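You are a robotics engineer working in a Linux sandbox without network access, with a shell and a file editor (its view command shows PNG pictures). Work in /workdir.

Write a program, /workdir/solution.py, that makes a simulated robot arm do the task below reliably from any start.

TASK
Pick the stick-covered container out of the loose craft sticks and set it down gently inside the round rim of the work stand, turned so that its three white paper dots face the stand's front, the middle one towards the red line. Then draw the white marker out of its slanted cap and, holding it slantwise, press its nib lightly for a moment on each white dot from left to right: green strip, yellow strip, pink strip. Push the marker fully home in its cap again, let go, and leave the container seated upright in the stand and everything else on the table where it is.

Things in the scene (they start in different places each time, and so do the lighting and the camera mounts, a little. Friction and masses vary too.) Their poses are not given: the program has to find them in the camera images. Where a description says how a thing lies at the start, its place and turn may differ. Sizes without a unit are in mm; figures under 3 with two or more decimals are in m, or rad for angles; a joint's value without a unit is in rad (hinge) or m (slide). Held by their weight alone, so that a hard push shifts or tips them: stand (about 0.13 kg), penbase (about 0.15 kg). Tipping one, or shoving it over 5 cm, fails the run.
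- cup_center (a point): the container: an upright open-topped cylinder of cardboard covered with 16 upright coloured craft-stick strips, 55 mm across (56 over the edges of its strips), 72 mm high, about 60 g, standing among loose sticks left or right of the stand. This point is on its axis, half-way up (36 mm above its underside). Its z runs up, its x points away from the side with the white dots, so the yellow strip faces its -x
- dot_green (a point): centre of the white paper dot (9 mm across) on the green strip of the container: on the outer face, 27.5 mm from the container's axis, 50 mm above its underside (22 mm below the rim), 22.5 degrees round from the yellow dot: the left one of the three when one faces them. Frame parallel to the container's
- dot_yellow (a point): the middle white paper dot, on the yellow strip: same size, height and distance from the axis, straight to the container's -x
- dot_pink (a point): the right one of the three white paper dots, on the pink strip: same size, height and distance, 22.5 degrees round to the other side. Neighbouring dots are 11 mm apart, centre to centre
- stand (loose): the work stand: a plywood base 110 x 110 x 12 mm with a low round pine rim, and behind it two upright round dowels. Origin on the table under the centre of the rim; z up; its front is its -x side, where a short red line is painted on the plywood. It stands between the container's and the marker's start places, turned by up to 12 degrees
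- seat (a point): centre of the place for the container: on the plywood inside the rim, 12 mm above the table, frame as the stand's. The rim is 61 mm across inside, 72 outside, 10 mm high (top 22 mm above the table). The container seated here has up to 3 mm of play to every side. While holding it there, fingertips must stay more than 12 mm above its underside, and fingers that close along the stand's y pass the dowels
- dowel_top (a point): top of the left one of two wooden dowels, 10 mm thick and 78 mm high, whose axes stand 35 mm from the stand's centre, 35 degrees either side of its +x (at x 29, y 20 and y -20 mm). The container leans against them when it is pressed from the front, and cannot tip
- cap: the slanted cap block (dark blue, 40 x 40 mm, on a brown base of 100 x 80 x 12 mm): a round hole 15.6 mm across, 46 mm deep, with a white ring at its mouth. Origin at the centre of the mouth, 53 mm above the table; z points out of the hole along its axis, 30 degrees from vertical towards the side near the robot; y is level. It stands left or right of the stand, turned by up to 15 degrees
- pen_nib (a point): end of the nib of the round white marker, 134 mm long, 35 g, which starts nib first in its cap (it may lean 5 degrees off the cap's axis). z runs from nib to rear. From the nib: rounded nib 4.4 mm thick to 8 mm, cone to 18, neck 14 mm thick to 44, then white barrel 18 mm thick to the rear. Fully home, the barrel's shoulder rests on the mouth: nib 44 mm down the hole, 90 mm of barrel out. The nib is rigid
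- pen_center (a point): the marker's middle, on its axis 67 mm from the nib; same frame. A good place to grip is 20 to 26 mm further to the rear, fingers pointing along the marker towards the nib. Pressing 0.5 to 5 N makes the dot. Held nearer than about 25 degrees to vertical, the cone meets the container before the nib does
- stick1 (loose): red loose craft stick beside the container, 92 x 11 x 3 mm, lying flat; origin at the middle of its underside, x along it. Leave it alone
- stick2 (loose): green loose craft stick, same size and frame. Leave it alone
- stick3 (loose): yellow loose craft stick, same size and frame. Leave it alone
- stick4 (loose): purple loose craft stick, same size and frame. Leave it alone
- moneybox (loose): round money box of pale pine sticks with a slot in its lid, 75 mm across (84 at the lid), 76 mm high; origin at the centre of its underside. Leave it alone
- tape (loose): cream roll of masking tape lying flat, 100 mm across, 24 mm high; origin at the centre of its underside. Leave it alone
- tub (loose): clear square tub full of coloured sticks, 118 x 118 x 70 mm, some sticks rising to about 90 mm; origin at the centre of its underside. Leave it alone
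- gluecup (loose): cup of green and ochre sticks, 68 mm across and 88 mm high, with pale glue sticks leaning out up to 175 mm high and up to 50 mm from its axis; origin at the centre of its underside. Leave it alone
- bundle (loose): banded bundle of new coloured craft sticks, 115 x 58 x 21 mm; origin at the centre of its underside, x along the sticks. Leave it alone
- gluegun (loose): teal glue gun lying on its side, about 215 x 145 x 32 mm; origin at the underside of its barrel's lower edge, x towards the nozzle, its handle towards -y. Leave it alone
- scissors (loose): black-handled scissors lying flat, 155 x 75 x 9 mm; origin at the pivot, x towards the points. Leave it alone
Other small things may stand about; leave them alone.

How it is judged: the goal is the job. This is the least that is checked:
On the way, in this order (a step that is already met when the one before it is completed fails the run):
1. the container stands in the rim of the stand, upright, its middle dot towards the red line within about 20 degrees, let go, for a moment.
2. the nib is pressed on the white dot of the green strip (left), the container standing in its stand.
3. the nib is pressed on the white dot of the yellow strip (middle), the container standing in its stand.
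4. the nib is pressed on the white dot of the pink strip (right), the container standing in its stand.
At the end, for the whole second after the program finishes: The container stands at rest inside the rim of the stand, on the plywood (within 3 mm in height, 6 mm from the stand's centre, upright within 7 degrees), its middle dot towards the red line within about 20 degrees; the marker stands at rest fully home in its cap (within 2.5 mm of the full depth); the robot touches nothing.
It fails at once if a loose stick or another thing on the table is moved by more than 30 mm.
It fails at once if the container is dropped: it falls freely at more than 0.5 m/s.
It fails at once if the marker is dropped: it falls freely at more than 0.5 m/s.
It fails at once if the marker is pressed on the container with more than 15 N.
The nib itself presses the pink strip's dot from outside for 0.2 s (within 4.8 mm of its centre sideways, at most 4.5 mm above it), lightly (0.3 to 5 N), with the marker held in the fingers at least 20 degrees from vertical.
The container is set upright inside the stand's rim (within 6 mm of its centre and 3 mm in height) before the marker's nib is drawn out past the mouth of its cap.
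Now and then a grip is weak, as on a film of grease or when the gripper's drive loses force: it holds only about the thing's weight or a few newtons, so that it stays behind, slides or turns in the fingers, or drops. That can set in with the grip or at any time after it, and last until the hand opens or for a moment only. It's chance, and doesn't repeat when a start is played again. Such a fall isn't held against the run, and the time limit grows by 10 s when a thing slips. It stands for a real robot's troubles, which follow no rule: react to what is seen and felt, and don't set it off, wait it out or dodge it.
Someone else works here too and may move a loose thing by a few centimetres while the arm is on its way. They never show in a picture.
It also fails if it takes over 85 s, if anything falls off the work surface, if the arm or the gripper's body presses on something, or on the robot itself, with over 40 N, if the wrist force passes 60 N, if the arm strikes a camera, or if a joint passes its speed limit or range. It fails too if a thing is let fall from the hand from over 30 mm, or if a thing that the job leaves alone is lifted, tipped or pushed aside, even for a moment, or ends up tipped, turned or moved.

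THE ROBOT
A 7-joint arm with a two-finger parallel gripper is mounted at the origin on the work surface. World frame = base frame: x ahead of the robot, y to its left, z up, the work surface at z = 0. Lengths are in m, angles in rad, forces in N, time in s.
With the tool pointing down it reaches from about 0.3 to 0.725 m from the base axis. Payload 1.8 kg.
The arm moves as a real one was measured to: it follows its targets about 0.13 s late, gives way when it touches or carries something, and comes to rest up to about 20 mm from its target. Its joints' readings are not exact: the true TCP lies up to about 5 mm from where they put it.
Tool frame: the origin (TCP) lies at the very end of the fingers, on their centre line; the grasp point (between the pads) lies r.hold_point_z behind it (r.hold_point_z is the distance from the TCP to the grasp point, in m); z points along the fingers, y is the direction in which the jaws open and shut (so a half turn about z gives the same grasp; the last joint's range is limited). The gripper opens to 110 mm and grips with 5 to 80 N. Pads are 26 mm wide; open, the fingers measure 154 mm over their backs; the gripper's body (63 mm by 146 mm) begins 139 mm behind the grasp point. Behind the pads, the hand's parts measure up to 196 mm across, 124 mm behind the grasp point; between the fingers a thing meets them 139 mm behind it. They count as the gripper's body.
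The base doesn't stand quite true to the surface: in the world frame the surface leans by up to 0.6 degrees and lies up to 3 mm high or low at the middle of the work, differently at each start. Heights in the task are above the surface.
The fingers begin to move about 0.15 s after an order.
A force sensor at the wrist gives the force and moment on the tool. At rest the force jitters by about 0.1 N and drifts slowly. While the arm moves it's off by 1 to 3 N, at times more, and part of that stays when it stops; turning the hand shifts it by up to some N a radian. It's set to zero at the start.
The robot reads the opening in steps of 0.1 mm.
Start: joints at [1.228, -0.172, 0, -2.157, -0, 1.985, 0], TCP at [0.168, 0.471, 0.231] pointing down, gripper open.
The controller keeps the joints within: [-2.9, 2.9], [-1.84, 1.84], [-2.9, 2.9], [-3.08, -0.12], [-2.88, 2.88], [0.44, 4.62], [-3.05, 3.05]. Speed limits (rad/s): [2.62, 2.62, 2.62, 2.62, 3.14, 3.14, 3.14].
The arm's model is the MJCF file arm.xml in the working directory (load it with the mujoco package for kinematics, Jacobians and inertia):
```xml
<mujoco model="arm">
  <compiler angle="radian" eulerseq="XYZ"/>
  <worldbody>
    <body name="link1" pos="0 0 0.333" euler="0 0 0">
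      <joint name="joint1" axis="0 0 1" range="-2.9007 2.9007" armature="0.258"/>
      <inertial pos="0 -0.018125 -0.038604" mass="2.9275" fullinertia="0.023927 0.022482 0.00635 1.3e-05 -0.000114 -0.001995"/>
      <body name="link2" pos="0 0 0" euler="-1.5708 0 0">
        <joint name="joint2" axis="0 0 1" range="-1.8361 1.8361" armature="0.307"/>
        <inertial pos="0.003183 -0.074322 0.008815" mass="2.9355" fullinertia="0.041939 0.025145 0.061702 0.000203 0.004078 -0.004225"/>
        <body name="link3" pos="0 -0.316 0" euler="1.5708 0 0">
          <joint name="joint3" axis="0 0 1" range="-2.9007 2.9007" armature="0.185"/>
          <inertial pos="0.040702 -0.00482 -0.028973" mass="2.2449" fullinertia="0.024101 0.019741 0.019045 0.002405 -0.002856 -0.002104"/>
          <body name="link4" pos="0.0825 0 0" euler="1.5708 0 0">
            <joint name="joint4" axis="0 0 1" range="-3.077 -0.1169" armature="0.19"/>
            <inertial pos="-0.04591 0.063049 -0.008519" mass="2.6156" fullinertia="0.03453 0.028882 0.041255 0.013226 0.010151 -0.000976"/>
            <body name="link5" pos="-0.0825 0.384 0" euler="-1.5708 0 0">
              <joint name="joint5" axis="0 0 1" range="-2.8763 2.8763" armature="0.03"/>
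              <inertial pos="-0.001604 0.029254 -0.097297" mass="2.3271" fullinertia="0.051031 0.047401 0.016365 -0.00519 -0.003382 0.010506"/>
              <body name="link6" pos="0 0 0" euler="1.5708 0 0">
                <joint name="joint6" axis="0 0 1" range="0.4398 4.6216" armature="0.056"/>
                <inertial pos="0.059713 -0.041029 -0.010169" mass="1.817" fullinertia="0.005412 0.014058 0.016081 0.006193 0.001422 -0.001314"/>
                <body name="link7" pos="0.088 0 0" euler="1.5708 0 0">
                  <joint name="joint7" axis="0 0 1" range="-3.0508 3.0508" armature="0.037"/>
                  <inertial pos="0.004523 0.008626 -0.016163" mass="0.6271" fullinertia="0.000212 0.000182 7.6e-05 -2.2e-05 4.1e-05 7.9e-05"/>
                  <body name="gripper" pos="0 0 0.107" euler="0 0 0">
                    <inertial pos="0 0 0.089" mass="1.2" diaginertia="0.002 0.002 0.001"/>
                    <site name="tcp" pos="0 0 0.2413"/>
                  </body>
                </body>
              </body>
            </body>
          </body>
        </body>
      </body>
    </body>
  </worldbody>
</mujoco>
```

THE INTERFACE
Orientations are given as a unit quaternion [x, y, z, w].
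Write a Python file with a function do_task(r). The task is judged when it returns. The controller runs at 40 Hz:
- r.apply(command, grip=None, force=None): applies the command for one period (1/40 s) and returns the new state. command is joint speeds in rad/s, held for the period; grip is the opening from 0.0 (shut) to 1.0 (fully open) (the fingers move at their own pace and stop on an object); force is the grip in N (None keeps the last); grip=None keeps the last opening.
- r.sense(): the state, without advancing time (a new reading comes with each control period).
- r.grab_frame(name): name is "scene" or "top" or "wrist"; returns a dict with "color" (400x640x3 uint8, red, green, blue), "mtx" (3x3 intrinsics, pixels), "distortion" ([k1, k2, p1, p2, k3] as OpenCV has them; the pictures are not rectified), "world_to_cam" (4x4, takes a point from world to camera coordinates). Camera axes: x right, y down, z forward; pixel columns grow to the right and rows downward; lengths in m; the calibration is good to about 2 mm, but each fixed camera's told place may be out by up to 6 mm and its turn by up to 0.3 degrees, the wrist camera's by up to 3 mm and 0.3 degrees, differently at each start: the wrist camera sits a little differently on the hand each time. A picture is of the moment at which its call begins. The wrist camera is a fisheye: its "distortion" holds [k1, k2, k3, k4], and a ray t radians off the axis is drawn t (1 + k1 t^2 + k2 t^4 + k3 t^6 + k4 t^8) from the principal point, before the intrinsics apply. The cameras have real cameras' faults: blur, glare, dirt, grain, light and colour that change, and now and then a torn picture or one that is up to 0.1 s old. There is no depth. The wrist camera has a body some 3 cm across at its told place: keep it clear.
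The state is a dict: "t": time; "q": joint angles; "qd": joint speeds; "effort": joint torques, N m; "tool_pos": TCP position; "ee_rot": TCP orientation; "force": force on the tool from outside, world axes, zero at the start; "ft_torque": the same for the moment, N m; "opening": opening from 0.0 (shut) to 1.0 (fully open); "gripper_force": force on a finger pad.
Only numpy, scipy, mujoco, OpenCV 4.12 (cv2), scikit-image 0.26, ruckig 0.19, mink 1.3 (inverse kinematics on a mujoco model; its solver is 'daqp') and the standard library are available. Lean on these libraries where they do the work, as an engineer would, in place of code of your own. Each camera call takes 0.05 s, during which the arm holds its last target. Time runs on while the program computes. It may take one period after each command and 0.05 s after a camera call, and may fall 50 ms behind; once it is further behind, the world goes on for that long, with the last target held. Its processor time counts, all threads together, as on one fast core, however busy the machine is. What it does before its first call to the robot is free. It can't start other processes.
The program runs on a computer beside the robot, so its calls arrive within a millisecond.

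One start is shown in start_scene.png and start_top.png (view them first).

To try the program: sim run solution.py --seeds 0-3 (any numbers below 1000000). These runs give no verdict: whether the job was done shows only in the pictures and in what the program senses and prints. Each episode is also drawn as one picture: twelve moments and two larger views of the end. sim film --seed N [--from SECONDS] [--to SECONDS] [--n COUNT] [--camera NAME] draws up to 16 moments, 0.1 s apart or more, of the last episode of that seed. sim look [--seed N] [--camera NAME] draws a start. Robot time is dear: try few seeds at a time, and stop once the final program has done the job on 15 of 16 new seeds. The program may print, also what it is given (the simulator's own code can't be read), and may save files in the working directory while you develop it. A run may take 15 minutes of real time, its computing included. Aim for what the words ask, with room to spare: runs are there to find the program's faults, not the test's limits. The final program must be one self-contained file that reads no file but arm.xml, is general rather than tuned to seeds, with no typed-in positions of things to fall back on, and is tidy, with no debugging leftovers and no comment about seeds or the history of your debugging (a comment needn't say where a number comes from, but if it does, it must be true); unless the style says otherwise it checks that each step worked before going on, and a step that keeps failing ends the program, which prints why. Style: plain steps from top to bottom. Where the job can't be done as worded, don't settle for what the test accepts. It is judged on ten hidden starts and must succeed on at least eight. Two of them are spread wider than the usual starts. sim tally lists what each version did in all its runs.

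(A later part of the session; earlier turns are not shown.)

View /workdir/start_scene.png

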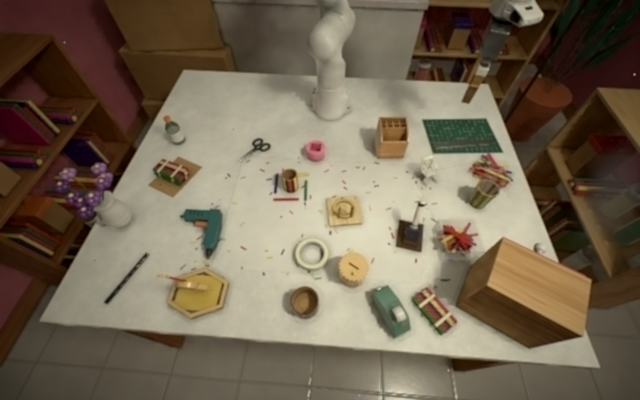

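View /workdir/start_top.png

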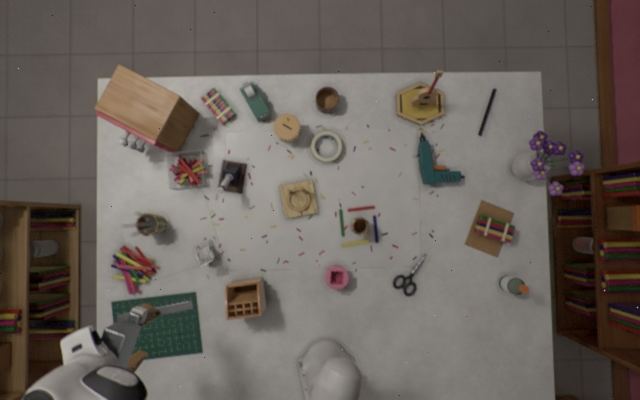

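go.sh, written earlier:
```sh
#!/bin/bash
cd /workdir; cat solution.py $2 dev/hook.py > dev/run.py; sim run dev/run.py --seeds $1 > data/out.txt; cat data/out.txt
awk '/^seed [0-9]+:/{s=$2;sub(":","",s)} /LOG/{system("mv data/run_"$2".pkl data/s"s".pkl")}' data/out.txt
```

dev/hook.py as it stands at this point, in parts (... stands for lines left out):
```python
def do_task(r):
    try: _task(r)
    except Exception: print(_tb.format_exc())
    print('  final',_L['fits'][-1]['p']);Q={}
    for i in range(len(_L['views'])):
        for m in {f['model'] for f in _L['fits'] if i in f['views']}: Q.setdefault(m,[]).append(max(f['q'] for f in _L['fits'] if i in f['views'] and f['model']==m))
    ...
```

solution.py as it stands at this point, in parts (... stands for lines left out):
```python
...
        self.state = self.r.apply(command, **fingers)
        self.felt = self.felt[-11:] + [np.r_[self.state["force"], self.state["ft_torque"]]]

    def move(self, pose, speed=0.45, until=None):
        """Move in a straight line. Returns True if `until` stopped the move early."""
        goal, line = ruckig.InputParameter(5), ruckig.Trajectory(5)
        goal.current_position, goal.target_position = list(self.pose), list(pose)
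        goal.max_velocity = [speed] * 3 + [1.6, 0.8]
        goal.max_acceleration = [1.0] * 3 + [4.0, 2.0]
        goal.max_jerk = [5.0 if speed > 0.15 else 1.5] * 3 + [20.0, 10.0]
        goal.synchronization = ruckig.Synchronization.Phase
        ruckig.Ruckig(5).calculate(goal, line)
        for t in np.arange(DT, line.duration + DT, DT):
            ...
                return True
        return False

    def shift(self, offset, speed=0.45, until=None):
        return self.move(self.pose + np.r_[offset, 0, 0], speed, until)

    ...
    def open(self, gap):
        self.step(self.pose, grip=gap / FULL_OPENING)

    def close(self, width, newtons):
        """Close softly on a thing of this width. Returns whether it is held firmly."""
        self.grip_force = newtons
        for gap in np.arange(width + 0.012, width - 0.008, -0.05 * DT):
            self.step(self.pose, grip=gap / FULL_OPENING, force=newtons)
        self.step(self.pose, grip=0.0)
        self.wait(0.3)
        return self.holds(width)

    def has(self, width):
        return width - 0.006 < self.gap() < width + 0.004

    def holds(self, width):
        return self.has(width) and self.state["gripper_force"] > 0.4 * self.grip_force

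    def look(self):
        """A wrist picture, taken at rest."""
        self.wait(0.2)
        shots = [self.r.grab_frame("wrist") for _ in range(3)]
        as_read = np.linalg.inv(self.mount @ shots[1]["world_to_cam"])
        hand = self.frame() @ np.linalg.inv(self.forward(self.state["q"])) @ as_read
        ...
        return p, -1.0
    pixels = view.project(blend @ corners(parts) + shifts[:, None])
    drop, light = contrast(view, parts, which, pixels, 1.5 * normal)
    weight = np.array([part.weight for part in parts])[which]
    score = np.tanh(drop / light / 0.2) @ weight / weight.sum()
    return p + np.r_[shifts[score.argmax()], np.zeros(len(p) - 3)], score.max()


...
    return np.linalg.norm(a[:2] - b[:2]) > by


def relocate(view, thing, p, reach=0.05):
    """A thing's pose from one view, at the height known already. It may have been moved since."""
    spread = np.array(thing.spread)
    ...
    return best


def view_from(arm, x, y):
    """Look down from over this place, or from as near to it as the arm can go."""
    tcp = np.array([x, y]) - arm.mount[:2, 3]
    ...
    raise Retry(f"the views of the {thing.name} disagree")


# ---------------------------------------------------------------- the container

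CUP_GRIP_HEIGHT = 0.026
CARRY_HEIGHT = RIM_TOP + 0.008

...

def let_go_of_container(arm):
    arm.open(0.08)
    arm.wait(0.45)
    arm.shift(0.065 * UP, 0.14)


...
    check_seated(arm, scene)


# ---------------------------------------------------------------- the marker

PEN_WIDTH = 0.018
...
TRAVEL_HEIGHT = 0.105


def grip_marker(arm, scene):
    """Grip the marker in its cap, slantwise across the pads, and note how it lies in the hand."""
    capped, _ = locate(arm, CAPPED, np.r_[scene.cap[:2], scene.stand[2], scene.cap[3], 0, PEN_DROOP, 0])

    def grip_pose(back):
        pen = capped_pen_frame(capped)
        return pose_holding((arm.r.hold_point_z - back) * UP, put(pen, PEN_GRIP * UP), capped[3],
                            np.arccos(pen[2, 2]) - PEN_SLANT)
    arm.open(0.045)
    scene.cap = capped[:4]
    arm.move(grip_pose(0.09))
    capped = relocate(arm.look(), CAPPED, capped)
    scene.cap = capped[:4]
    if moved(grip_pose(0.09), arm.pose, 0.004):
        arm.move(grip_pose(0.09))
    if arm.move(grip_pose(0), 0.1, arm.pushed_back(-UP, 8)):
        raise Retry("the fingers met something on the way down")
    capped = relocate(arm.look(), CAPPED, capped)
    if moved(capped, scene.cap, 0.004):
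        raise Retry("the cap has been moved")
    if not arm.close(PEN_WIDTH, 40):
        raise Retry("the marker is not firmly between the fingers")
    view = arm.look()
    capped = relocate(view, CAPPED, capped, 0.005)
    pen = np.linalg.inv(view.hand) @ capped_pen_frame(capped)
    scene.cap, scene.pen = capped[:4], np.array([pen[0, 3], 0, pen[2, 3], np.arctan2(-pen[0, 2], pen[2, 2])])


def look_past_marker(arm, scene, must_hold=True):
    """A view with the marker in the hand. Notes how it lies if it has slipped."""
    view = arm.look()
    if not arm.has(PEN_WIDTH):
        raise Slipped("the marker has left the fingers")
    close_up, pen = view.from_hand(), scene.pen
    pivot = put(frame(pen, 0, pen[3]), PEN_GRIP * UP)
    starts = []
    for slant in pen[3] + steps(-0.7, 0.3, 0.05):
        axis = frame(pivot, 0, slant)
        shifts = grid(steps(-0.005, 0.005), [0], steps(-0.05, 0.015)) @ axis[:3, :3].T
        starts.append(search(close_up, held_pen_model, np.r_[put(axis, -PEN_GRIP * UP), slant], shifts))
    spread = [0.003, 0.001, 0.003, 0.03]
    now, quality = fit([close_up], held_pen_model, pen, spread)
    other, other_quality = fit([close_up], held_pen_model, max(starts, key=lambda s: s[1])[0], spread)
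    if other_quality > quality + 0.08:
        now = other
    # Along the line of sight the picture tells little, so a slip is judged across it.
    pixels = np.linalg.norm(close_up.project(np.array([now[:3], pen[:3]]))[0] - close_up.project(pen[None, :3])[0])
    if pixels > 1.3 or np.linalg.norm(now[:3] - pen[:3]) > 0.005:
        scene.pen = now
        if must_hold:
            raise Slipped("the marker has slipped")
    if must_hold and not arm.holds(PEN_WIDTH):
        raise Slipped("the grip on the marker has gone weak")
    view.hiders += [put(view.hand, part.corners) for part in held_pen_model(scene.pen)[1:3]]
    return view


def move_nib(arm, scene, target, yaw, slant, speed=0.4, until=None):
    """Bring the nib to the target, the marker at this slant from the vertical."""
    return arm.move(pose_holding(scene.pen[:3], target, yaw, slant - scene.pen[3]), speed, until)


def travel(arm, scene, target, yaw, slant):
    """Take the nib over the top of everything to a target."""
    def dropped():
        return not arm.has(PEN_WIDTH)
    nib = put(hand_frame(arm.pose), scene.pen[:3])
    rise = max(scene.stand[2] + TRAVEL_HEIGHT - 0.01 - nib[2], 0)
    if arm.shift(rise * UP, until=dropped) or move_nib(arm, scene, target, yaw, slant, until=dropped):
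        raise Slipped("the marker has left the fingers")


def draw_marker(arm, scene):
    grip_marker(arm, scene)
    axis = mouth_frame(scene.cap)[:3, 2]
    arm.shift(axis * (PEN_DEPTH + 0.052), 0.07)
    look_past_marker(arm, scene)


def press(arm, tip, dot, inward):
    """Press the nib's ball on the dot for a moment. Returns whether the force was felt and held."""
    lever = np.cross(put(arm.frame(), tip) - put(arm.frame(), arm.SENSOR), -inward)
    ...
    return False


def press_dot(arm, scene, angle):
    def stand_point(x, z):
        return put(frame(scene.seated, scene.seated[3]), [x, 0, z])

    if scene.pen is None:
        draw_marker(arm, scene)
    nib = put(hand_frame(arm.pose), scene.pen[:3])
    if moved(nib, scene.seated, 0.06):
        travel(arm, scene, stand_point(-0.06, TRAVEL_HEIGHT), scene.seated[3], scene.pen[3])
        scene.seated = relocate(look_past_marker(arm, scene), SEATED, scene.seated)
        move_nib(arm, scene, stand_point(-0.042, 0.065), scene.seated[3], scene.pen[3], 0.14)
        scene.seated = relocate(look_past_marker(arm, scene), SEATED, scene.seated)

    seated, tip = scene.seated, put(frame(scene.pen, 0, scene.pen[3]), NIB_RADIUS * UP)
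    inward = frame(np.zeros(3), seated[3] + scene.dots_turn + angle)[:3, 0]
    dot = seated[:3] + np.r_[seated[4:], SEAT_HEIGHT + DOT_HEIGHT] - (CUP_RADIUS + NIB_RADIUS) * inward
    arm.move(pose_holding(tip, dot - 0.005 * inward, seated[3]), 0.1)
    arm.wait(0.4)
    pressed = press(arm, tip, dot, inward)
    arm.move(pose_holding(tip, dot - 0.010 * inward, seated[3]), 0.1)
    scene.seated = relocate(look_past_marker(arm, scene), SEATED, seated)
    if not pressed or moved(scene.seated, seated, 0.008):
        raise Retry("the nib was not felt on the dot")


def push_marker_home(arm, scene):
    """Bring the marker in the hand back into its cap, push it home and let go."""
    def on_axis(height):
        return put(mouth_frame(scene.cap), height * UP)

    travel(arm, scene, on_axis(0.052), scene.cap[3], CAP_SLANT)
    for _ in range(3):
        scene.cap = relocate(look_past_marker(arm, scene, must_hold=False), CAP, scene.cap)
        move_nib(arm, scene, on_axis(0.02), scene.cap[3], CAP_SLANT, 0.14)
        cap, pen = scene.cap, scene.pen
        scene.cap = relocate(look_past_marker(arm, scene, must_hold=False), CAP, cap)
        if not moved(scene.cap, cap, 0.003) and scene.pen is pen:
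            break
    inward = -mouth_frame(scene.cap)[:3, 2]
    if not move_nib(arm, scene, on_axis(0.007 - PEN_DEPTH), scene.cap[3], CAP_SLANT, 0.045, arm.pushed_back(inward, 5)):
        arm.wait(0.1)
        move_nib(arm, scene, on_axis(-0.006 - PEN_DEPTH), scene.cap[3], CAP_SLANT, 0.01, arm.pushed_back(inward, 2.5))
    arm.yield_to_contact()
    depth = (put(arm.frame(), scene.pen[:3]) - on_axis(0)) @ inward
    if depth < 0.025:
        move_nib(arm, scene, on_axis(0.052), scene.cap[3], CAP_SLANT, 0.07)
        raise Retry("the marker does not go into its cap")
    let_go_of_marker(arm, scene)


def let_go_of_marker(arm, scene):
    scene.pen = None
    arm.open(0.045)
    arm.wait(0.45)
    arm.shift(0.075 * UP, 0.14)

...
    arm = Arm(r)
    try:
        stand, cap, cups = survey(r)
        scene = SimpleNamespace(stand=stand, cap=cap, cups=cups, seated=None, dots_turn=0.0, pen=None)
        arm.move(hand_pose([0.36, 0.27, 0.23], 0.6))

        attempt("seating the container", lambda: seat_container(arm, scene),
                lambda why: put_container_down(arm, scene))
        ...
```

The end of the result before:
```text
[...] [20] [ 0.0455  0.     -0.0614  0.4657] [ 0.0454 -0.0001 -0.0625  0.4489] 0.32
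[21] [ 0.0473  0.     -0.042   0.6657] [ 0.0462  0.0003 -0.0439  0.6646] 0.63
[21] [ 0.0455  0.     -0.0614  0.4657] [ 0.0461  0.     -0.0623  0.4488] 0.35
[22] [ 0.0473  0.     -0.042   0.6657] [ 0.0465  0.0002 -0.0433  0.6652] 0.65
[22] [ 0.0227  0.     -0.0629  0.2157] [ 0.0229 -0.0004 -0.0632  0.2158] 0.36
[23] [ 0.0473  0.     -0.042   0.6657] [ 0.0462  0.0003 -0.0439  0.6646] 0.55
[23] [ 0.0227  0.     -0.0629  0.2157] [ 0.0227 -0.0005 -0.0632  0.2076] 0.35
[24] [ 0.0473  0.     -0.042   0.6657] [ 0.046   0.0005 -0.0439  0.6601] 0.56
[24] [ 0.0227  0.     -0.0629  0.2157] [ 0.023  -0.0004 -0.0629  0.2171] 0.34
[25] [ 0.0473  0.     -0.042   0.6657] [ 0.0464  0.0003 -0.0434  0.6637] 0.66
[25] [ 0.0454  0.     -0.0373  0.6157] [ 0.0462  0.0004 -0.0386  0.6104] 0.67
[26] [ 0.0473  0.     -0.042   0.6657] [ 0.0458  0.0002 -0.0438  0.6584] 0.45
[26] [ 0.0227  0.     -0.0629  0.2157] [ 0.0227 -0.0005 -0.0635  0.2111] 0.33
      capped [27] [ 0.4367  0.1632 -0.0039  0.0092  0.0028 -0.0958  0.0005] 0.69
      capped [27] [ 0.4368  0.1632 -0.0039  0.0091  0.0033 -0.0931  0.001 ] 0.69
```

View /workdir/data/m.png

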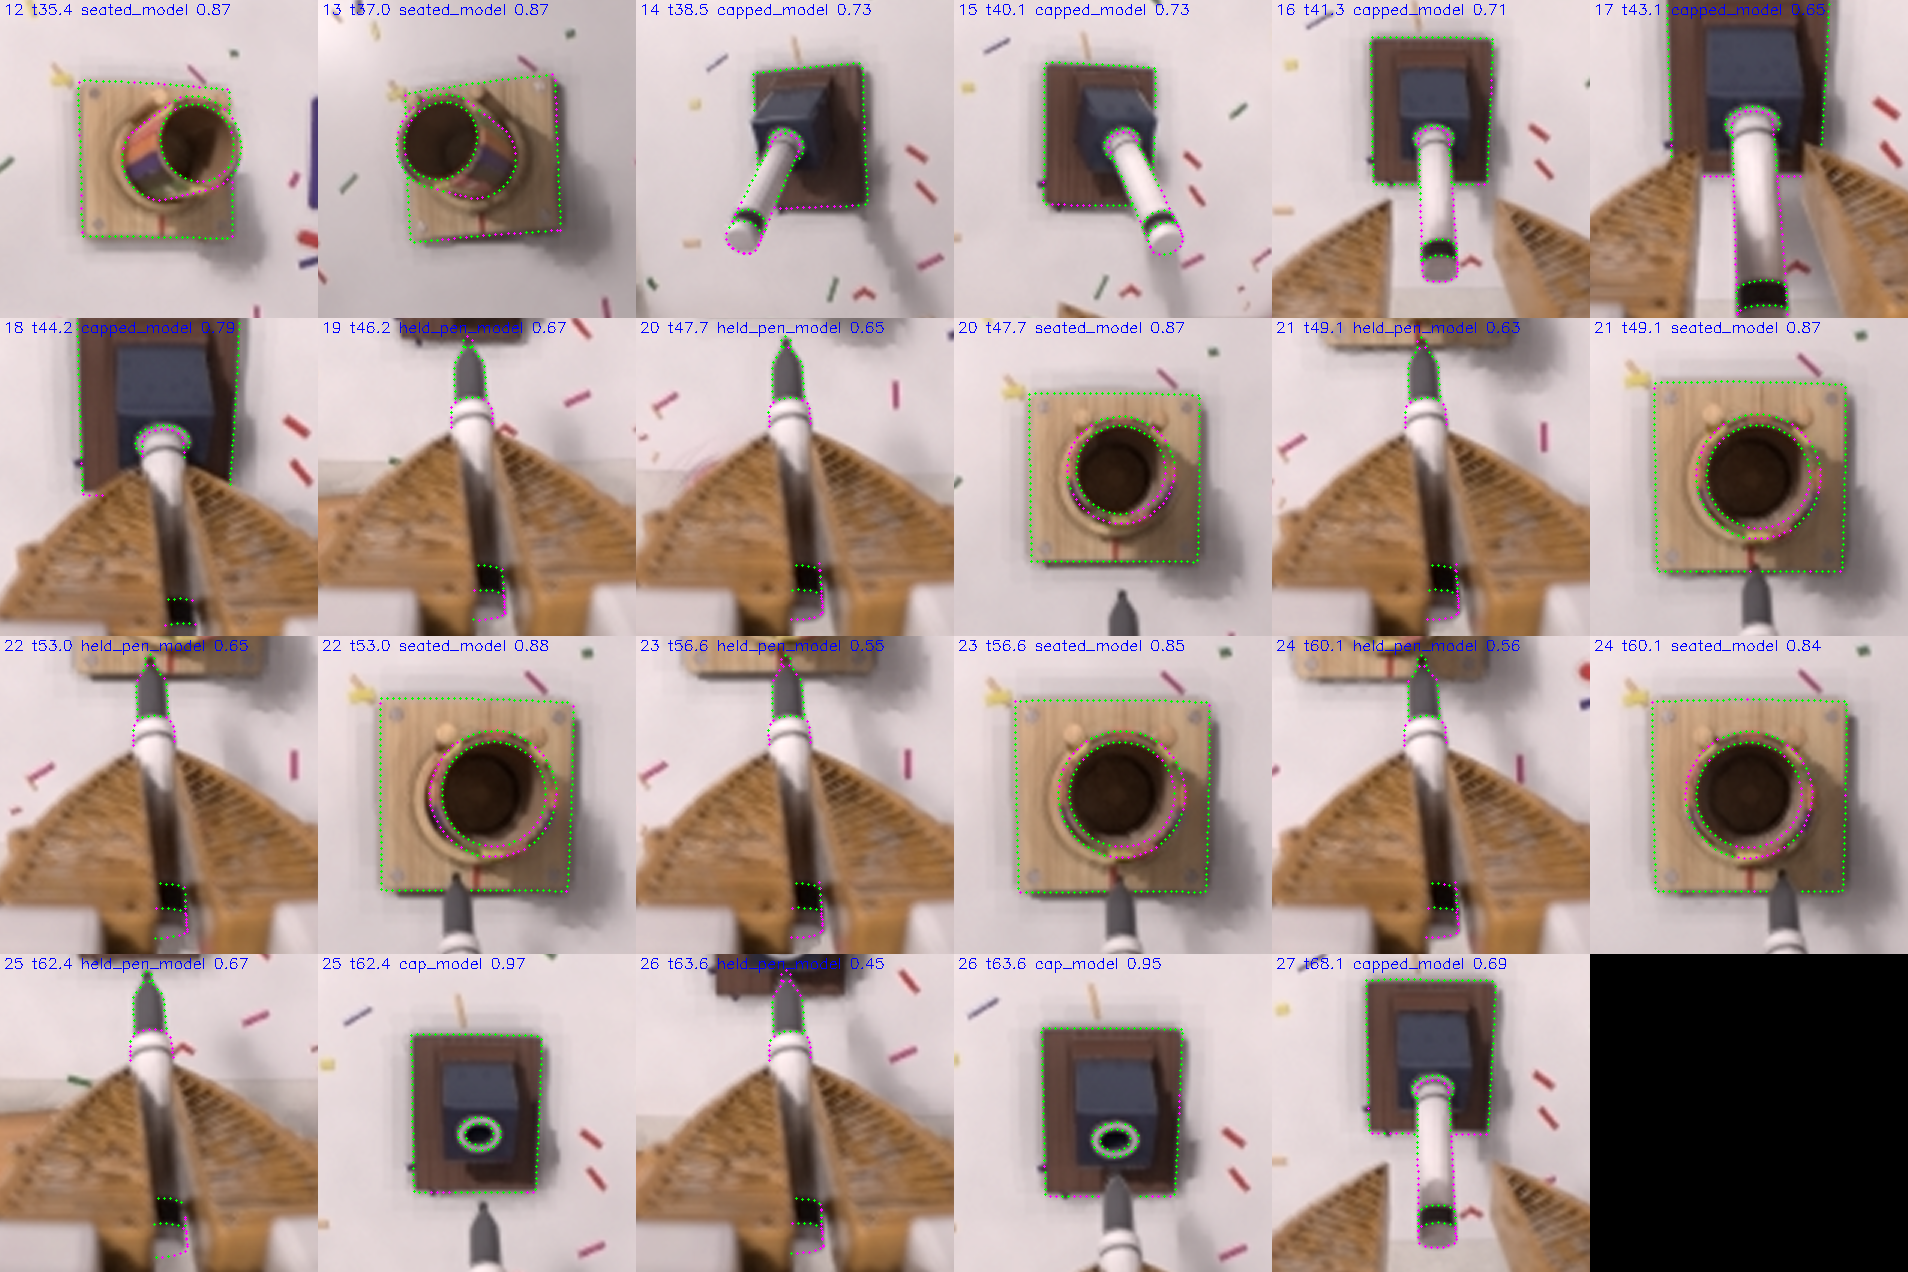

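```bash
cd /workdir; cat > dev/ed.py <<'E'
s=open('/workdir/solution.py').read()
def rep(a,b):
    global s
    assert s.count(a)==1,(s.count(a),a); s=s.replace(a,b)
def between(a,b,new):
    global s
    i=s.index(a);j=s.index(b,i) if b else len(s);s=s[:i]+new+s[j:]
def save(): open('/workdir/solution.py','w').write(s)
E
python - <<'E'
exec(open('dev/ed.py').read())
rep("def move(self, pose, speed=0.45, until=None):","def move(self, pose, speed=0.55, until=None):")
rep("def shift(self, offset, speed=0.45, until=None):","def shift(self, offset, speed=0.55, until=None):")
between("        goal.max_velocity =","        goal.synchronization",'''        goal.max_velocity = [speed] * 3 + [2.0, 0.8]
        goal.max_acceleration = [1.5 if speed > 0.5 else 1.0] * 3 + [5.0, 2.0]
        goal.max_jerk = [10.0 if speed > 0.5 else 5.0 if speed > 0.12 else 2.5] * 3 + [25.0, 10.0]
''')
between('    def close(self','    def has(','''    def close(self, width, newtons):
        """Close softly on a thing of this width, anew if the grip is weak. Returns whether it is firm."""
        self.grip_force = newtons
        for tries_left in (2, 1, 0):
            for gap in np.arange(width + 0.010, width - 0.008, -0.06 * DT):
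                self.step(self.pose, grip=gap / FULL_OPENING, force=newtons)
            self.step(self.pose, grip=0.0)
            self.wait(0.3)
            if self.holds(width) or not self.has(width) or not tries_left:
                return self.holds(width)
            print("The grip is weak: gripping again.")
            self.open(width + 0.027)
            self.wait(0.5)

''')
rep("        self.wait(0.2)\n        shots","        self.wait(0.175)\n        shots")
rep('''    weight = np.array([part.weight for part in parts])[which]
    score = np.tanh(drop / light / 0.2) @ weight / weight.sum()
''','''    score = np.tanh(drop / light / 0.2) @ np.array([part.weight for part in parts])[which]
''')
rep('''def relocate(view''','''def pixels_apart(view, a, b):
    """How far two sets of points lie apart in the picture. Along the line of sight it tells little."""
    return np.linalg.norm(view.project(a) - view.project(b), axis=-1).max()


def best_fit(view, model, starts, spread):
    """The fit from the first start, unless another is clearly better."""
    first, *others = (fit([view], model, start, spread) for start in starts)
    return max([first] + [other for other in others if other[1] > first[1] + 0.06], key=lambda f: f[1])


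def reachable_heading(yaw, position):
    """The heading nearest to this one that the last joint can turn the hand to."""
    bearing = np.arctan2(position[1], position[0])
    return bearing + np.clip(wrap(yaw - bearing), -2.95, 2.95)


def relocate(view''')
between('def view_from','# ---------------------------------------------------------------- the container','''def view_from(arm, x, y, heading=0.0):
    """Look down from over this place, or from as near to it as the arm can go."""
    tcp = np.array([x, y]) - put(frame(np.zeros(3), heading), arm.mount[:3, 3])[:2]
    radius, bearing = np.linalg.norm(tcp), np.arctan2(tcp[1], tcp[0])
    arm.rise_to(SAFE_HEIGHT - 0.015)
    arm.move(hand_pose([*tcp * np.clip(radius, 0.33, 0.72) / radius, SAFE_HEIGHT],
                       np.clip(heading, bearing - 2.9, bearing + 2.9)))
    return arm.look()


def locate(arm, thing, p, ahead=0.0, reach=0.05, heading=0.0):
    """A thing's pose from one view from either side, and those views."""
    side, views = 1.0 if arm.pose[1] > p[1] else -1.0, []
    for _ in range(4):
        views.append(view_from(arm, p[0] + ahead, p[1] + side * 0.12, heading))
        side = -side
        before, p = p, relocate(views[-1], thing, p, reach)
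        if len(views) > 1 and not moved(before, p, 0.012):
            both, quality = fit(views[-2:], thing.model, (before + p) / 2, thing.spread)
            if quality > GOOD_FIT:
                return both, views[-2:]
    raise Retry(f"the views of the {thing.name} disagree")


''')
between('CUP_GRIP_HEIGHT = 0.026','# ---------------------------------------------------------------- the marker','''CUP_WIDTH = 2 * CUP_RADIUS
CUP_GRIP_HEIGHT = 0.026
CARRY_HEIGHT = RIM_TOP + 0.008


def find_container(arm, scene):
    """The container's place and yaw. A place where it is not found goes to the back of the list."""
    scene.cups.append(scene.cups.pop(0))
    cup, views = locate(arm, CUP, scene.cups[-1], reach=0.07, heading=arm.pose[3] * (len(scene.cups) == 1))
    yaw, match = cup_yaw(views, cup)
    if match < 0.5:
        raise Retry("the container's strips cannot be made out")
    scene.cups = [cup]
    return cup, yaw


def grip_container(arm, scene, cup, yaw):
    """Grip it from above, the dots away from the camera. Returns its pose in the hand."""
    heading = reachable_heading(yaw, cup)
    arm.open(0.088)
    for height, speed, leeway in ((0.115, 0.55, 0.013), (CUP_GRIP_HEIGHT, 0.13, 0.006)):
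        guard = arm.pushed_back(-UP, 8) if height < CUP_HEIGHT else None
        if arm.move(hand_pose(cup + height * UP, heading), speed, guard):
            raise Retry("the fingers met something on the way down")
        expected, cup = cup, relocate(arm.look(), CUP, cup)
        scene.cups = [cup]
        if moved(cup, expected, leeway):
            raise Retry("the container has been moved")
    if not arm.close(CUP_WIDTH, 25):
        raise Retry("the container is not firmly between the fingers")

    view = arm.look()
    upright = np.r_[put(np.linalg.inv(view.hand), cup), 0, wrap(yaw - heading)]
    starts = [upright + lean * np.array([CUP_HEIGHT, 0, 0, 1, 0]) for lean in (0, -0.08, 0.08, -0.16, 0.16)]
    held, quality = best_fit(view.from_hand(), held_cup_model, starts, [0.004, 0.004, 0.0005, 0.005, 0.2])
    if quality < GOOD_FIT:
        raise Retry("the container cannot be made out in the hand")
    # The fingers centre the container, so any offset seen across them is the camera's.
    arm.camera_shift[1] -= held[1]
    held[1] = 0
    return held


def look_past_container(arm, held):
    """A view with the container in the hand, and its pose there: `held` itself unless it has slipped."""
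    view = arm.look()
    close_up = view.from_hand()
    starts = [held - [0, 0, slide, 0, 0] for slide in (0, 0.007, 0.014, 0.021, 0.028)]
    now, quality = best_fit(close_up, held_cup_model, starts, [0.002, 0.001, 0.002, 0.01, 0.05])
    if quality < GOOD_FIT or not arm.has(CUP_WIDTH):
        raise Slipped("the container is no longer seen in the hand")
    ends = [put(frame(p, 0, p[3]), [[0, 0, 0], CUP_HEIGHT * UP]) for p in (held, now)]
    view.hiders.append(put(view.hand @ frame(now, 0, now[3]), rings(0.029, 0, CUP_HEIGHT)))
    return view, now if pixels_apart(close_up, *ends) > 1.3 else held


def over_stand(scene, held, x, y, z):
    """The hand pose that holds the container upright at this place of the stand, dots to its front."""
    target = put(frame(scene.stand, scene.stand[3]), [x, y, z])
    return pose_holding(held[:3], target, scene.stand[3] - held[4], -held[3])


def carry_to_stand(arm, scene, held):
    """Carry the container low and round the dowels to just over the rim. Returns its pose in the hand."""
    def carry(pose, speed):
        arm.move(pose, speed, lambda: not arm.has(CUP_WIDTH))
        view, now = look_past_container(arm, held)
        if now is not held:
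            raise Slipped("the container has slipped")
        return view

    side = np.sign(arm.pose[1] - scene.stand[1])
    carry(np.r_[arm.pose[:2], over_stand(scene, held, 0, 0, CARRY_HEIGHT)[2], arm.pose[3:]], 0.1)
    for _ in range(3):
        view = carry(over_stand(scene, held, -0.06, side * 0.1, CARRY_HEIGHT), 0.3)
        scene.stand, _ = fit([view], stand_model, relocate(view, STAND, scene.stand), STAND.spread)
        arm.move(over_stand(scene, held, -0.006, 0, CARRY_HEIGHT), 0.2)
        view, held = look_past_container(arm, held)
        expected, scene.stand = scene.stand, relocate(view, STAND, scene.stand)
        if not moved(scene.stand, expected, 0.005):
            return held
    raise Retry("the stand keeps moving")


def lower_into_rim(arm, scene, held):
    """Lower the container until it is felt to stand on the plywood, a little aside if it meets the rim."""
    for x, y in ((0, 0), (-0.0025, 0), (0.002, 0), (0, 0.0025), (0, -0.0025)):
        arm.move(over_stand(scene, held, x, y, RIM_TOP + 0.004), 0.05)
        arm.wait(0.15)
        arm.move(over_stand(scene, held, x, y, SEAT_HEIGHT - 0.008), 0.013, arm.pushed_back(-UP, 2.0))
        arm.yield_to_contact()
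        if put(arm.frame(), held[:3])[2] > scene.stand[2] + SEAT_HEIGHT + 0.005:
            _, held = look_past_container(arm, held)
        if put(arm.frame(), held[:3])[2] < scene.stand[2] + SEAT_HEIGHT + 0.005:
            return
    raise Retry("the container does not go down into the rim")


def let_go_of_container(arm):
    arm.open(0.08)
    arm.wait(0.35)
    arm.shift(0.06 * UP, 0.2)


def put_container_down(arm, scene):
    """After a failed try: lower the container, if it is still in the hand, until it stands, and let go."""
    if arm.has(CUP_WIDTH):
        arm.wait(0.2)
        arm.shift((scene.stand[2] + CUP_GRIP_HEIGHT - 0.002 - arm.pose[2]) * UP, 0.025, arm.pushed_back(-UP, 2.5))
        arm.yield_to_contact()
    if arm.pose[2] < 0.1:
        on_stand = not moved(arm.pose, scene.stand, 0.06)
        scene.cups = [np.r_[arm.pose[:2], scene.stand[2] + on_stand * (SEAT_HEIGHT + 0.003)]]
        let_go_of_container(arm)


def check_seated(arm, scene):
    """Measure the container in the stand, which must be in the rim with its dots to the front."""
    seated, views = locate(arm, SEATED, np.r_[scene.stand, 0, 0], ahead=-0.07)
    cup = seated[:3] + np.r_[seated[4:], SEAT_HEIGHT]
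    yaw, match = cup_yaw(views, cup)
    scene.stand, scene.cups, scene.dots_turn = seated[:4], [cup], wrap(yaw - seated[3])
    _, upright = fit(views, cup_model, cup, [0.001, 0.001, 0.001])
    if np.hypot(*seated[4:]) > 0.005 or upright < GOOD_FIT or match < 0.5 or abs(scene.dots_turn) > np.radians(12):
        raise Retry("the container does not sit right in the stand")
    scene.seated = seated


def seat_container(arm, scene):
    cup, yaw = find_container(arm, scene)
    if moved(cup, scene.stand, 0.08):
        scene.stand[2] = cup[2]
    held = grip_container(arm, scene, cup, yaw)
    held = carry_to_stand(arm, scene, held)
    lower_into_rim(arm, scene, held)
    let_go_of_container(arm)
    check_seated(arm, scene)


''')
between('def grip_marker','def move_nib','''def grip_marker(arm, scene):
    """Grip the marker in its cap, slantwise across the pads, and note how it lies in the hand."""
    capped = np.r_[scene.cap, 0, PEN_DROOP, 0]
    if not scene.cap_measured:
        capped[2] = scene.stand[2]
        capped, _ = locate(arm, CAPPED, capped)
    scene.cap, scene.cap_measured = capped[:4], False

    def grip_pose(back):
        pen = capped_pen_frame(capped)
        return pose_holding((arm.r.hold_point_z - back) * UP, put(pen, PEN_GRIP * UP), capped[3],
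                            np.arccos(pen[2, 2]) - PEN_SLANT)

    arm.open(0.045)
    arm.move(grip_pose(0.09))
    capped = relocate(arm.look(), CAPPED, capped)
    scene.cap = capped[:4]
    if moved(grip_pose(0.09), arm.pose, 0.004):
        arm.move(grip_pose(0.09))
    if arm.move(grip_pose(0), 0.13, arm.pushed_back(-UP, 8)):
        raise Retry("the fingers met something on the way down")
    capped = relocate(arm.look(), CAPPED, capped)
    scene.cap_measured = True
    if moved(capped, scene.cap, 0.004):
        raise Retry("the cap has been moved")
    if not arm.close(PEN_WIDTH, 40):
        raise Retry("the marker is not firmly between the fingers")
    view = arm.look()
    capped = relocate(view, CAPPED, capped, 0.005)
    pen = np.linalg.inv(view.hand) @ capped_pen_frame(capped)
    scene.cap, scene.pen = capped[:4], np.array([pen[0, 3], 0, pen[2, 3], np.arctan2(-pen[0, 2], pen[2, 2])])


def slipped_marker_pose(close_up, pen):
    """How the marker lies in the hand after it has turned about the grip or slid through it."""
    pivot, starts = put(frame(pen, 0, pen[3]), PEN_GRIP * UP), []
    for slant in pen[3] + steps(-0.7, 0.3, 0.05):
        axis = frame(pivot, 0, slant)
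        shifts = grid(steps(-0.0025, 0.0025), [0], steps(-0.05, 0.015)) @ axis[:3, :3].T
        starts.append(search(close_up, held_pen_model, np.r_[put(axis, -PEN_GRIP * UP), slant], shifts))
    starts.sort(key=lambda start: -start[1])
    return best_fit(close_up, held_pen_model, [start for start, _ in starts[:3]], [0.003, 0.001, 0.003, 0.03])


def look_past_marker(arm, scene):
    """A view with the marker in the hand, and whether it has slipped there. Notes how it lies now."""
    view = arm.look()
    if not arm.has(PEN_WIDTH):
        raise Slipped("the marker has left the fingers")
    close_up = view.from_hand()
    now, quality = fit([close_up], held_pen_model, scene.pen, [0.002, 0.001, 0.0007, 0.01])
    ends = [put(frame(p, 0, p[3]), [[0, 0, 0], 0.12 * UP]) for p in (scene.pen, now)]
    slipped = quality < GOOD_FIT or pixels_apart(close_up, *ends) > 1.5
    if slipped:
        now, _ = slipped_marker_pose(close_up, scene.pen)
    scene.pen = now
    view.hiders += [put(view.hand, part.corners) for part in held_pen_model(now)[1:3]]
    return view, slipped


def look_with_marker_firm(arm, scene):
    view, slipped = look_past_marker(arm, scene)
    if slipped:
        raise Slipped("the marker has slipped")
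    return view


''')
between('def draw_marker','def press(','''def draw_marker(arm, scene):
    grip_marker(arm, scene)
    axis = mouth_frame(scene.cap)[:3, 2]
    arm.shift(axis * (PEN_DEPTH + 0.052), 0.09)
    look_with_marker_firm(arm, scene)


''')
between('def press_dot','def let_go_of_marker','''def press_dot(arm, scene, angle):
    def before_stand(x, z):
        return put(frame(scene.seated, scene.seated[3]), [-x, 0, z])

    if scene.pen is None:
        draw_marker(arm, scene)
    if not arm.holds(PEN_WIDTH):
        raise Slipped("the grip on the marker has gone weak")
    if moved(put(hand_frame(arm.pose), scene.pen[:3]), scene.seated, 0.06):
        travel(arm, scene, before_stand(0.06, TRAVEL_HEIGHT), scene.seated[3], scene.pen[3])
        scene.seated = relocate(look_with_marker_firm(arm, scene), SEATED, scene.seated)
        move_nib(arm, scene, before_stand(0.042, 0.065), scene.seated[3], scene.pen[3], 0.2)
        scene.seated = relocate(look_with_marker_firm(arm, scene), SEATED, scene.seated)

    seated, tip = scene.seated, put(frame(scene.pen, 0, scene.pen[3]), NIB_RADIUS * UP)
    inward = frame(np.zeros(3), seated[3] + scene.dots_turn + angle)[:3, 0]
    dot = seated[:3] + np.r_[seated[4:], SEAT_HEIGHT + DOT_HEIGHT] - (CUP_RADIUS + NIB_RADIUS) * inward
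    arm.move(pose_holding(tip, dot - 0.004 * inward, seated[3]), 0.1)
    arm.wait(0.35)
    pressed = press(arm, tip, dot, inward)
    arm.move(pose_holding(tip, dot - 0.009 * inward, seated[3]), 0.1)
    scene.seated = relocate(look_with_marker_firm(arm, scene), SEATED, seated)
    if not pressed or moved(scene.seated, seated, 0.008):
        raise Retry("the nib was not felt on the dot")


def push_marker_home(arm, scene):
    """Bring the marker in the hand back into its cap, push it home and let go."""
    def to_depth(depth, speed, until=None):
        return move_nib(arm, scene, put(mouth_frame(scene.cap), -depth * UP), scene.cap[3], CAP_SLANT, speed, until)

    travel(arm, scene, put(mouth_frame(scene.cap), 0.052 * UP), scene.cap[3], CAP_SLANT)
    for _ in range(3):
        view, slipped = look_past_marker(arm, scene)
        expected, scene.cap = scene.cap, relocate(view, CAP, scene.cap)
        if not slipped and not moved(scene.cap, expected, 0.003):
            break
        to_depth(-0.052, 0.2)
    to_depth(-0.006, 0.14)
    arm.wait(0.1)
    inward = -mouth_frame(scene.cap)[:3, 2]
    if not to_depth(PEN_DEPTH - 0.005, 0.05, arm.pushed_back(inward, 4)):
        arm.wait(0.1)
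        to_depth(PEN_DEPTH + 0.006, 0.01, arm.pushed_back(inward, 2.5))
    arm.yield_to_contact()
    if (put(arm.frame(), scene.pen[:3]) - mouth_frame(scene.cap)[:3, 3]) @ inward < 0.025:
        to_depth(-0.052, 0.07)
        raise Retry("the marker does not go into its cap")
    let_go_of_marker(arm, scene)


''')
rep('''    arm.wait(0.45)
    arm.shift(0.075 * UP, 0.14)''','''    arm.wait(0.35)
    arm.shift(0.075 * UP, 0.2)''')
rep("seated=None, dots_turn=0.0, pen=None)","cap_measured=False, seated=None, dots_turn=0.0, pen=None)")
rep("        arm.move(hand_pose([0.36, 0.27, 0.23], 0.6))\n","        arm.move(hand_pose([0.33, 0.30, 0.22], 0.6))\n")
save()
h=open('dev/hook.py').read()
h=h.replace("    print('  final'","""    g=np.array([[s['t'],s['opening']*110,s['gripper_force']] for _,s in _L['steps']]);w=np.convolve((g[:,2]>0)&(g[:,2]<12),np.ones(4),'same')>=4
    if w.any(): print('  WEAK',g[w][0],g[w][-1],w.sum()/40)
    print('  final'""")
open('dev/hook.py','w').write(h)
E
dev/go.sh 0-3
```

```text
seed 0: ran (52.81 s, 0.26 s of it while the program computed)
  peaks (forces smoothed over 0.04 s; joint_speed as a share of its limit): {'wrist_N': 7.86, 'joint_speed': 0.7}
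  printed:
      yaw 173 match 0.91 [ 0.4636 -0.1518  0.0009]
      t8.8 held [ 0.0003  0.     -0.0264 -0.0019  0.0018] 0.0007
      down at [0.582  0.0962 0.0043]
      stand [ 0.5817  0.0963  0.0006 -0.194 ]
      yaw -11 match 0.93 [0.5816 0.0964 0.0143]
      t19.3 seated [ 0.5817  0.0967  0.0023 -0.1852 -0.0001 -0.0003] -0.4
      t31.7 press True dur 1.6 f 0.71 max 0.86 touch 1.6 end 3.7 side -0.4 z -1.2
      t34.8 press True dur 1.3 f 0.78 max 0.93 touch 1.2 end 2.1 side -0.0 z -0.6
      t37.9 press True dur 1.3 f 0.79 max 0.89 touch 1.2 end 2.0 side 0.1 z -1.0
    capping the marker: the marker does not go into its cap
    capping the marker: the marker does not go into its cap
    capping the marker: the marker does not go into its cap
    capping the marker: the marker does not go into its cap
    Stopped: capping the marker keeps failing: the marker does not go into its cap.
      WEAK [27.8083 17.0744  2.1853] [27.8333 17.2018  1.9217] 0.05
      final [ 0.5641  0.2625  0.0024 -0.2497]
      minq {'cup': 0.68, 'held_cup': 0.64, 'stand': 0.95, 'seated': 0.86, 'capped': 0.66, 'held_pen': 0.54, 'cap': 0.94}
    LOG 19432865
seed 1: ran (45.6 s, 0.28 s of it while the program computed)
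  peaks (forces smoothed over 0.04 s; joint_speed as a share of its limit): {'wrist_N': 4.38, 'joint_speed': 0.68}
  printed:
      yaw 164 match 0.84 [ 0.5337 -0.145  -0.0016]
      t8.6 held [ 0.0004  0.     -0.0262 -0.0008  0.1588] -0.0021
      down at [ 0.6443  0.0469 -0.0023]
      stand [ 0.6437  0.0466 -0.0028  0.1855]
      yaw 11 match 0.89 [0.6449 0.0477 0.0093]
      t19.1 seated [ 0.6451  0.047  -0.0027  0.1794 -0.0001  0.0007] 0.7
      t31.5 press True dur 1.5 f 0.69 max 0.82 touch 0.1 end 3.0 side 0.1 z -1.5
      t34.5 press True dur 1.1 f 0.68 max 0.79 touch -0.1 end 1.3 side -0.1 z -0.9
      t37.3 press True dur 1.1 f 0.66 max 0.80 touch 0.1 end 1.2 side 0.2 z -0.9
      t42.7 nib in cap [ 0.0005  0.0002 -0.0447] [ 0.6204  0.2009 -0.0029  0.0271] [ 0.0463  0.0001 -0.042   0.6522] stand [ 0.6473  0.047  -0.0027  0.1833  0.0009  0.0004]
    Done.
      WEAK [ 8.1417 55.5555  0.0809] [ 8.1417 55.5555  0.0809] 0.025
      final [ 0.621   0.2012 -0.0029  0.0255  0.0044 -0.0298 -0.0004]
      minq {'cup': 0.71, 'held_cup': 0.63, 'stand': 0.91, 'seated': 0.86, 'capped': 0.67, 'held_pen': 0.59, 'cap': 0.99}
    LOG 19391266
seed 2: ran (45.49 s, 0.32 s of it while the program computed)
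  peaks (forces smoothed over 0.04 s; joint_speed as a share of its limit): {'wrist_N': 4.29, 'joint_speed': 0.77}; upsets: ['stand was moved 19 mm at 10.5 s']
  printed:
      yaw 101 match 0.93 [ 0.524  -0.2694 -0.0038]
      t8.3 held [ 0.0004  0.     -0.0264 -0.0013 -0.0183] 0.0002
      down at [ 0.5397  0.0864 -0.0022]
      stand [ 0.5394  0.0863 -0.0051 -0.158 ]
      yaw -7 match 0.93 [0.5395 0.0847 0.0103]
      t18.2 seated [ 0.5405  0.0851 -0.0017 -0.158  -0.0011 -0.0004] 2.1
      t30.8 press True dur 1.9 f 0.57 max 0.73 touch 1.1 end 5.3 side -0.1 z -1.5
      t33.9 press True dur 1.2 f 0.63 max 0.73 touch 0.9 end 2.1 side -0.1 z -0.9
      t37.2 press True dur 1.5 f 0.57 max 0.66 touch 0.3 end 3.2 side -0.2 z -1.4
      t42.6 nib in cap [ 0.0005  0.0001 -0.0446] [ 0.5268  0.2214 -0.0021 -0.1687] [ 0.0456 -0.0005 -0.0425  0.6561] stand [ 0.545   0.0848 -0.0019 -0.157   0.0008 -0.0003]
    Done.
      final [ 0.5289  0.2214 -0.0021 -0.175   0.0437 -0.0941  0.0008]
      minq {'cup': 0.66, 'held_cup': 0.64, 'stand': 0.97, 'seated': 0.85, 'capped': 0.67, 'held_pen': 0.58, 'cap': 1.0}
    LOG 19389393
seed 3: ran (46.55 s, 0.3 s of it while the program computed)
  peaks (forces smoothed over 0.04 s; joint_speed as a share of its limit): {'wrist_N': 4.39, 'joint_speed': 0.69}; upsets: ['stand was moved 25 mm at 2.0 s']
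  printed:
      yaw 177 match 0.95 [ 0.4755 -0.252  -0.0045]
      t9.0 held [ 0.0001  0.     -0.0262 -0.002   0.004 ] 0.0
      down at [ 0.476  -0.0639 -0.0038]
      stand [ 0.476  -0.0638 -0.006   0.0355]
      yaw 3 match 0.93 [ 0.4756 -0.0635  0.0082]
      t19.8 seated [ 0.4768 -0.0638 -0.0038  0.0313 -0.0012  0.0003] 1.2
      t32.0 press True dur 1.5 f 0.65 max 0.86 touch 0.7 end 2.9 side 0.1 z -1.2
      t35.1 press True dur 1.3 f 0.81 max 1.00 touch 0.8 end 1.7 side -0.0 z -0.6
      t38.1 press True dur 1.2 f 0.77 max 0.96 touch 0.9 end 1.6 side 0.1 z -0.4
      t43.7 nib in cap [ 0.0005  0.     -0.0452] [ 0.4367  0.1629 -0.0037  0.0125] [ 0.0463  0.0004 -0.0428  0.6534] stand [ 0.4774 -0.0639 -0.0038  0.0355  0.0004 -0.0002]
    Done.
      final [ 0.4381  0.1633 -0.0037  0.0093  0.006  -0.0624  0.0002]
      minq {'cup': 0.66, 'held_cup': 0.61, 'stand': 0.91, 'seated': 0.85, 'capped': 0.64, 'held_pen': 0.55, 'cap': 0.98}
    LOG 19394355
seed 0 drawn, picture: /workdir/pics/film_15_0.png
seed 1 drawn, picture: /workdir/pics/film_15_1.png
seed 2 drawn, picture: /workdir/pics/film_15_2.png
seed 3 drawn, picture: /workdir/pics/film_15_3.png
4 run
```

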